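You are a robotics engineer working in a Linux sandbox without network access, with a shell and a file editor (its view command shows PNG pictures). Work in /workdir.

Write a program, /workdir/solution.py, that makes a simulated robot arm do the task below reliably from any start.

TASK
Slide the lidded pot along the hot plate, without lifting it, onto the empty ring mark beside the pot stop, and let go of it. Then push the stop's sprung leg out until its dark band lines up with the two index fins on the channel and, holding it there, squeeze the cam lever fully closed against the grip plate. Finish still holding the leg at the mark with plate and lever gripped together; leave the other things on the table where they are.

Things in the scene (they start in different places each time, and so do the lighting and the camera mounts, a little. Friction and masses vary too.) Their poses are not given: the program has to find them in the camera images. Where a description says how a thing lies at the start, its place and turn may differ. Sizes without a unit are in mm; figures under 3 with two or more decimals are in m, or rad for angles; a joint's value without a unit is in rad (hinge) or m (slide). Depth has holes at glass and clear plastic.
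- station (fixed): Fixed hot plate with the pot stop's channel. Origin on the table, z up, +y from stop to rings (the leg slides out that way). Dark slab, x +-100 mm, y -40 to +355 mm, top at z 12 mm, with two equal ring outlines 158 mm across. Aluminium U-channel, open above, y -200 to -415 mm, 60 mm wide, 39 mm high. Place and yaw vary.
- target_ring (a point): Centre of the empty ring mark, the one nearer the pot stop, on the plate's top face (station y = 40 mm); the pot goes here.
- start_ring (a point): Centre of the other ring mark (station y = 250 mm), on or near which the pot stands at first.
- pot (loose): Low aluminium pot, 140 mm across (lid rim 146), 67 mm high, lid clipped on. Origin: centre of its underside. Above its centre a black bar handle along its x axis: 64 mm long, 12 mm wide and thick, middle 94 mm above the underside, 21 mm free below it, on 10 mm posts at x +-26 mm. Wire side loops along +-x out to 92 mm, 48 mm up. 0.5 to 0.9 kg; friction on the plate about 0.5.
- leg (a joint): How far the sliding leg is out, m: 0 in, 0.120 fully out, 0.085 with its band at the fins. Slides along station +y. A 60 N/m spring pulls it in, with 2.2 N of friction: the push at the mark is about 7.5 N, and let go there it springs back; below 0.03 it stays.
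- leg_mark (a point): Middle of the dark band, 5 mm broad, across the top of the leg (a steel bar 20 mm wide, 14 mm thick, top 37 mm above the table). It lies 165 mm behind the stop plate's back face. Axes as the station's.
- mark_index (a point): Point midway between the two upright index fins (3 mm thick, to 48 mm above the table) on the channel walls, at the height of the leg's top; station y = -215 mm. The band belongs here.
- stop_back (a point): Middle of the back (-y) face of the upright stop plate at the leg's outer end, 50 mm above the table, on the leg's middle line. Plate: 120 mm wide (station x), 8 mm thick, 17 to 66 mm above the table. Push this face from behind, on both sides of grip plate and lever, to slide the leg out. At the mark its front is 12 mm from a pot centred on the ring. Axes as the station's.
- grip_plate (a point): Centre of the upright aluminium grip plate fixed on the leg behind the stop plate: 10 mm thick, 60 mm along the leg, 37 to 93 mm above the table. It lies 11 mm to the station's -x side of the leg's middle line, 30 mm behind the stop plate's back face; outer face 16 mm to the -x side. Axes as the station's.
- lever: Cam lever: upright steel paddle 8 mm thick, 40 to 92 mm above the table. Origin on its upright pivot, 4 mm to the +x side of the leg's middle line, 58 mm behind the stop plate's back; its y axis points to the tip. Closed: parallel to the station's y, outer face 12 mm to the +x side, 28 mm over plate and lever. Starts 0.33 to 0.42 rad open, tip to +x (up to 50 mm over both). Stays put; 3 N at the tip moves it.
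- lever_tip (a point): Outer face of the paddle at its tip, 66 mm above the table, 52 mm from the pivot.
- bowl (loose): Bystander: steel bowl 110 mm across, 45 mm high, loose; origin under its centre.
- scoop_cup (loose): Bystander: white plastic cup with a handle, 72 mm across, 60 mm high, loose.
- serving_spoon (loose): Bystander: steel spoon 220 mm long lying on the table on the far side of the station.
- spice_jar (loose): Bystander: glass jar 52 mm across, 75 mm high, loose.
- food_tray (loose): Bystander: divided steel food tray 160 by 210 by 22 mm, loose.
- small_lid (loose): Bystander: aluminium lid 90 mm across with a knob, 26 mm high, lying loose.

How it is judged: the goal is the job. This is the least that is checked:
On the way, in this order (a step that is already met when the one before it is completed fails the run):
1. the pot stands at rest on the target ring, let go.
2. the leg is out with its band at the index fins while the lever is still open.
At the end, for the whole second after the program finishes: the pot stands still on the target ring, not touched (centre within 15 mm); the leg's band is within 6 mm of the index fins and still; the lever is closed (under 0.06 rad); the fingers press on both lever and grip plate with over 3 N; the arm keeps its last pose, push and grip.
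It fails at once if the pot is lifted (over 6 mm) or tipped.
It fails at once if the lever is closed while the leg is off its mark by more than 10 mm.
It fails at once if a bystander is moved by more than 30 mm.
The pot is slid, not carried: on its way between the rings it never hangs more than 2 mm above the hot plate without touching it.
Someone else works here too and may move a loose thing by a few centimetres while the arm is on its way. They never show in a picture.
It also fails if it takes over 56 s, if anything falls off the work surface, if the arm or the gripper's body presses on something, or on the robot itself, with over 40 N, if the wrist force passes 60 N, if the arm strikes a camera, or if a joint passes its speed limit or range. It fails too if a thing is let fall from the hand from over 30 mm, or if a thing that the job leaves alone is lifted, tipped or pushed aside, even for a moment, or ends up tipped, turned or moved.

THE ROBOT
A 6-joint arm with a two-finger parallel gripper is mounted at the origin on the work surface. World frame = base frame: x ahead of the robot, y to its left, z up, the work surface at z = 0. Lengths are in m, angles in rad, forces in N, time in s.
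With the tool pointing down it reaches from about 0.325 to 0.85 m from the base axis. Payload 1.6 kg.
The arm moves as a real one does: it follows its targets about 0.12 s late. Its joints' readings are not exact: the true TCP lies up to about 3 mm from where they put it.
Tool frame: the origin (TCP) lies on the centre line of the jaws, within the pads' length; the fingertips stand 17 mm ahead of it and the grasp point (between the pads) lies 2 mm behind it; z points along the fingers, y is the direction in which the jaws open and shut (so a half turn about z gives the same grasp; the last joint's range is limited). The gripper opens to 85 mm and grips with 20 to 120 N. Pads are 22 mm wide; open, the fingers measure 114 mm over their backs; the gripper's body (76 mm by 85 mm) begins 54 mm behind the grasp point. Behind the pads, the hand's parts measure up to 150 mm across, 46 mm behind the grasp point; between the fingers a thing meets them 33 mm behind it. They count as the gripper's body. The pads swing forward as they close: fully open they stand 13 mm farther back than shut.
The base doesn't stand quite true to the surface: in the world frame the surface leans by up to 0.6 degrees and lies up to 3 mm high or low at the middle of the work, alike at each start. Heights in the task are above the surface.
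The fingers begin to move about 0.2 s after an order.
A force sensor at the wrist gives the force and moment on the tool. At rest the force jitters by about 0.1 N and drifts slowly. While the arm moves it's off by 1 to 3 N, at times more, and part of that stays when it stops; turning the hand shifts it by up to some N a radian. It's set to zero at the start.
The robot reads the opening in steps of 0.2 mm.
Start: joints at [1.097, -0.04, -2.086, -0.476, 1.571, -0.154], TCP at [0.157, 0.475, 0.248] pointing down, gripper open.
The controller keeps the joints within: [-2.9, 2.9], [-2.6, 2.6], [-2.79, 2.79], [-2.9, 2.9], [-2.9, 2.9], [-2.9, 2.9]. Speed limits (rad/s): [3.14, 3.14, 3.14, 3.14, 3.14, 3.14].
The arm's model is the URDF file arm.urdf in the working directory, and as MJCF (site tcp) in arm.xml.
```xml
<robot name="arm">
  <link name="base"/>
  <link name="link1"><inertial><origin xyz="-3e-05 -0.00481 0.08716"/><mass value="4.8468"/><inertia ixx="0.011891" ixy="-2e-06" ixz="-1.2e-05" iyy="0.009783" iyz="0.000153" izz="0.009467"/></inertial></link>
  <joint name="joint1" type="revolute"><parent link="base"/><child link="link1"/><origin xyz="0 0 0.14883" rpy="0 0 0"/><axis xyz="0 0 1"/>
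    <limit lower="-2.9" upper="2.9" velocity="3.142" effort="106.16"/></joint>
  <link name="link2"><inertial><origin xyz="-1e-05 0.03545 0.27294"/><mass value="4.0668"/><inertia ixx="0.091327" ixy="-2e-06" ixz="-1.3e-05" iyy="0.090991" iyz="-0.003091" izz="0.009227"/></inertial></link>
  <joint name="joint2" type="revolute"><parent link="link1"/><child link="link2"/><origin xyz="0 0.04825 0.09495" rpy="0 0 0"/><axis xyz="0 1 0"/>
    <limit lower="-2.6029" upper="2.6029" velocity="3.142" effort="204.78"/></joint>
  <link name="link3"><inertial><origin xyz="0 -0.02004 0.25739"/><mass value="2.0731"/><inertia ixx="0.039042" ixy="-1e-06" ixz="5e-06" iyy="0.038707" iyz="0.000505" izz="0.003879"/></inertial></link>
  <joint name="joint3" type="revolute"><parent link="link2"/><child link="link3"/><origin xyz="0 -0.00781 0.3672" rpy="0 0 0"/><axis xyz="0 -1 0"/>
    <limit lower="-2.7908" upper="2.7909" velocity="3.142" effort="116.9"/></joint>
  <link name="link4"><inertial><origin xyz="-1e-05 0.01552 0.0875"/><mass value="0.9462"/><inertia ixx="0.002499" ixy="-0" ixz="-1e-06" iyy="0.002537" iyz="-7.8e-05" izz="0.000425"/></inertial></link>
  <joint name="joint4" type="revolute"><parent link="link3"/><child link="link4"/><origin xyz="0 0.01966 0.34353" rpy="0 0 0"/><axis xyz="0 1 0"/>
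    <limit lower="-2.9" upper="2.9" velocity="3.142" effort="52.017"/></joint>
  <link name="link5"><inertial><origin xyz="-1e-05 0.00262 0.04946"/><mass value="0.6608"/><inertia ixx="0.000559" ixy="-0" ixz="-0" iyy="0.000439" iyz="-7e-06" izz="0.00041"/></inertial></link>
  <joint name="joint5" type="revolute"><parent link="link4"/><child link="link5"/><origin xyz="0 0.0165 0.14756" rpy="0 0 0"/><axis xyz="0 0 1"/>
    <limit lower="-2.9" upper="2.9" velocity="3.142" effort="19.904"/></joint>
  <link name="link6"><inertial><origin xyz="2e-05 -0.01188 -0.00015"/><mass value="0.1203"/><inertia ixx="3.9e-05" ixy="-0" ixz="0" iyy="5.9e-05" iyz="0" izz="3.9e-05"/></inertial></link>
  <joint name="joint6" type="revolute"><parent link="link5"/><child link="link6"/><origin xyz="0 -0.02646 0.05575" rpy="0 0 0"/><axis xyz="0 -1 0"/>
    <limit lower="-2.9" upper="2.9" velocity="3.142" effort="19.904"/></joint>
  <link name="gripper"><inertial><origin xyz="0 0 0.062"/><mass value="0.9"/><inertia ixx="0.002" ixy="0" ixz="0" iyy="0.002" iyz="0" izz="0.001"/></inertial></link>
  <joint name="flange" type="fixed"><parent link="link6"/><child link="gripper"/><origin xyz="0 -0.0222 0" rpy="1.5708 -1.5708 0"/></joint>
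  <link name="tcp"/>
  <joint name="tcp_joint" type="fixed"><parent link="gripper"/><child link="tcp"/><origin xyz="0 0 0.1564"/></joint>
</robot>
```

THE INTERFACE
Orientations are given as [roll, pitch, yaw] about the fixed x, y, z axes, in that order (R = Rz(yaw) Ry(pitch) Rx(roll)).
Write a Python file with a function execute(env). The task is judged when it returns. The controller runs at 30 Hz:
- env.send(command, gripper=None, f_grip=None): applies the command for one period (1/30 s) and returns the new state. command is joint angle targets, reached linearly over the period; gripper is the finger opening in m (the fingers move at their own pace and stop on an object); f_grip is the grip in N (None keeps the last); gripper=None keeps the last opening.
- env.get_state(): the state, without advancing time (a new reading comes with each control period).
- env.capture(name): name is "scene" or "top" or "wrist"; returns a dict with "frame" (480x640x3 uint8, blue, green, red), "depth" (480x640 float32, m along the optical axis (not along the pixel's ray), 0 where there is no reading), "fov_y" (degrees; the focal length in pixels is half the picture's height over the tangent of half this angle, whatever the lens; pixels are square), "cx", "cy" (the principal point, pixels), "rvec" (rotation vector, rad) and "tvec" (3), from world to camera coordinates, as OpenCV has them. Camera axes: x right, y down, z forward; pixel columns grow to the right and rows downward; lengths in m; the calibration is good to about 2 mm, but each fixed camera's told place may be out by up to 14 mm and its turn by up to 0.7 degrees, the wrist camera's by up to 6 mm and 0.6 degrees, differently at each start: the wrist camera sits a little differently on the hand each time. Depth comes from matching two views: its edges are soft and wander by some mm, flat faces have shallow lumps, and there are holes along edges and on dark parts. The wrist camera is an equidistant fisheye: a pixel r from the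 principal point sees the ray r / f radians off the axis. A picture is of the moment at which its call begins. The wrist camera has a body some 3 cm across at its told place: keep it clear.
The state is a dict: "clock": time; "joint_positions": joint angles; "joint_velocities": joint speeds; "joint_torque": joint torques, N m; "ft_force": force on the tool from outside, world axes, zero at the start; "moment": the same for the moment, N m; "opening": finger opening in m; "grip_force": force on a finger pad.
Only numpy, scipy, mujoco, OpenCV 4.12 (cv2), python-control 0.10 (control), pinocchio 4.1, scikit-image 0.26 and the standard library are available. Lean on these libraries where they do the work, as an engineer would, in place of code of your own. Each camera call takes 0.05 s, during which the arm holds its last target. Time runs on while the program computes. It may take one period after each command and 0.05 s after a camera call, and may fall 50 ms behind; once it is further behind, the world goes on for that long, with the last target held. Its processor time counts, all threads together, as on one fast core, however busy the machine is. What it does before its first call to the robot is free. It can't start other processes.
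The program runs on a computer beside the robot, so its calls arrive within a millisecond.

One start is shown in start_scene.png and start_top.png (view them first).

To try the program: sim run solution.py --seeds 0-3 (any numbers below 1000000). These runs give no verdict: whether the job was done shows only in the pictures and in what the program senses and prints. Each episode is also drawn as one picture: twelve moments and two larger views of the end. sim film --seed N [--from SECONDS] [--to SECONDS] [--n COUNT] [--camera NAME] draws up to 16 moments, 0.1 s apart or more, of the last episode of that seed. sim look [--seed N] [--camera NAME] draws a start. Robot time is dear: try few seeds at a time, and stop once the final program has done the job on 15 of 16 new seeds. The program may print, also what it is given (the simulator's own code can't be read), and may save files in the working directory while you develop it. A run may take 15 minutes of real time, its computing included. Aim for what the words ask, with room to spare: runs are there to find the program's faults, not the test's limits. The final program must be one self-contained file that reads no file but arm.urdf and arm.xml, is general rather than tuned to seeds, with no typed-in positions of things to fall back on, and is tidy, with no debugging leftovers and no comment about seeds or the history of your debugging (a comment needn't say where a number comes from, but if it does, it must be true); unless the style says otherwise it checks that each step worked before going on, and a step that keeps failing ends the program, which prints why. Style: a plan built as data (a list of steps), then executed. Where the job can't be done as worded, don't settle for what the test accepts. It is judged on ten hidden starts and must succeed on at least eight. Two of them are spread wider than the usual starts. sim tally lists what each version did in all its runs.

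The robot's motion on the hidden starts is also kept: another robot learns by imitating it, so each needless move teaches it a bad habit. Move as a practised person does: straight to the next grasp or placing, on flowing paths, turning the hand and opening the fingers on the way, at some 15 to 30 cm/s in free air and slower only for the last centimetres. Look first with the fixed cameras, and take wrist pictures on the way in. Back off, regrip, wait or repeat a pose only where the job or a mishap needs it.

View /workdir/start_scene.png

View /workdir/start_top.png

```bash
cd /workdir; ls -la; cat arm.xml; sim --help; sim run --help; sim look --help; nproc
```

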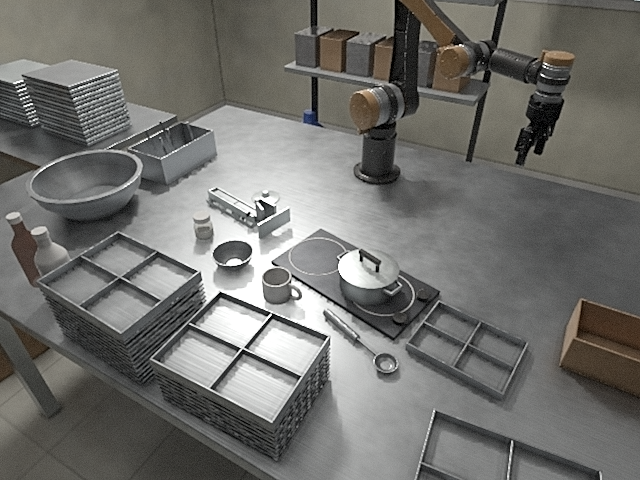

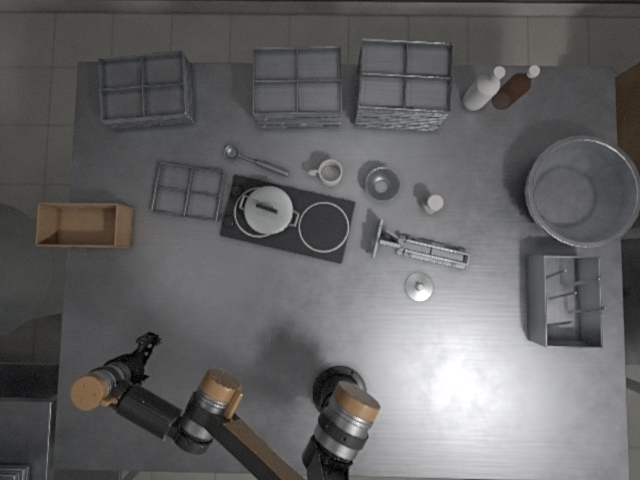

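```text
total 892
drwxr-xr-x  3 agent agent   4096 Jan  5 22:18 .
drwxr-xr-x 23 root  root    4096 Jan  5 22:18 ..
-rw-r--r--  1 agent agent   3058 Jan  1  1970 arm.urdf
-rw-r--r--  1 agent agent   2099 Jan  1  1970 arm.xml
drwxr-xr-x  2 agent agent   4096 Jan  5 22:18 pics
-rw-r--r--  1 agent agent 505307 Jan  1  1970 start_scene.png
-rw-r--r--  1 agent agent 383182 Jan  1  1970 start_top.png
<mujoco model="arm">
  <compiler angle="radian" eulerseq="XYZ"/>
  <worldbody>
    <body name="link1" pos="0 0 0.14883" euler="0 0 0">
      <joint name="joint1" axis="0 0 1" range="-2.9 2.9" armature="0.575"/>
      <inertial pos="-3e-05 -0.00481 0.08716" mass="4.8468" fullinertia="0.011891 0.009783 0.009467 -2e-06 -1.2e-05 0.000153"/>
      <body name="link2" pos="0 0.04825 0.09495" euler="0 0 0">
        <joint name="joint2" axis="0 1 0" range="-2.6029 2.6029" armature="0.982"/>
        <inertial pos="-1e-05 0.03545 0.27294" mass="4.0668" fullinertia="0.091327 0.090991 0.009227 -2e-06 -1.3e-05 -0.003091"/>
        <body name="link3" pos="0 -0.00781 0.3672" euler="0 0 0">
          <joint name="joint3" axis="0 -1 0" range="-2.7908 2.7909" armature="0.412"/>
          <inertial pos="0 -0.02004 0.25739" mass="2.0731" fullinertia="0.039042 0.038707 0.003879 -1e-06 5e-06 0.000505"/>
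          <body name="link4" pos="0 0.01966 0.34353" euler="0 0 0">
            <joint name="joint4" axis="0 1 0" range="-2.9 2.9" armature="0.0703"/>
            <inertial pos="-1e-05 0.01552 0.0875" mass="0.9462" fullinertia="0.002499 0.002537 0.000425 -0 -1e-06 -7.8e-05"/>
            <body name="link5" pos="0 0.0165 0.14756" euler="0 0 0">
              <joint name="joint5" axis="0 0 1" range="-2.9 2.9" armature="0.0204"/>
              <inertial pos="-1e-05 0.00262 0.04946" mass="0.6608" fullinertia="0.000559 0.000439 0.00041 -0 -0 -7e-06"/>
              <body name="link6" pos="0 -0.02646 0.05575" euler="0 0 0">
                <joint name="joint6" axis="0 -1 0" range="-2.9 2.9" armature="0.0141"/>
                <inertial pos="2e-05 -0.01188 -0.00015" mass="0.1203" fullinertia="3.9e-05 5.9e-05 3.9e-05 -0 0 0"/>
                <body name="gripper" pos="0 -0.0222 0" euler="1.5708 -1.5708 0">
                  <inertial pos="0 0 0.062" mass="0.9" diaginertia="0.002 0.002 0.001"/>
                  <site name="tcp" pos="0 0 0.1564"/>
                </body>
              </body>
            </body>
          </body>
        </body>
      </body>
    </body>
  </worldbody>
</mujoco>usage: sim [-h] {run,look,film,tally} ...

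positional arguments:
  {run,look,film,tally}

options:
  -h, --help            show this help message and exit
usage: sim run [-h] [--seeds SEEDS] [--film] program

positional arguments:
  program

options:
  -h, --help     show this help message and exit
  --seeds SEEDS
  --film
usage: sim look [-h] [--seed SEED] [--camera CAMERA]

options:
  -h, --help       show this help message and exit
  --seed SEED
  --camera CAMERA
4
```

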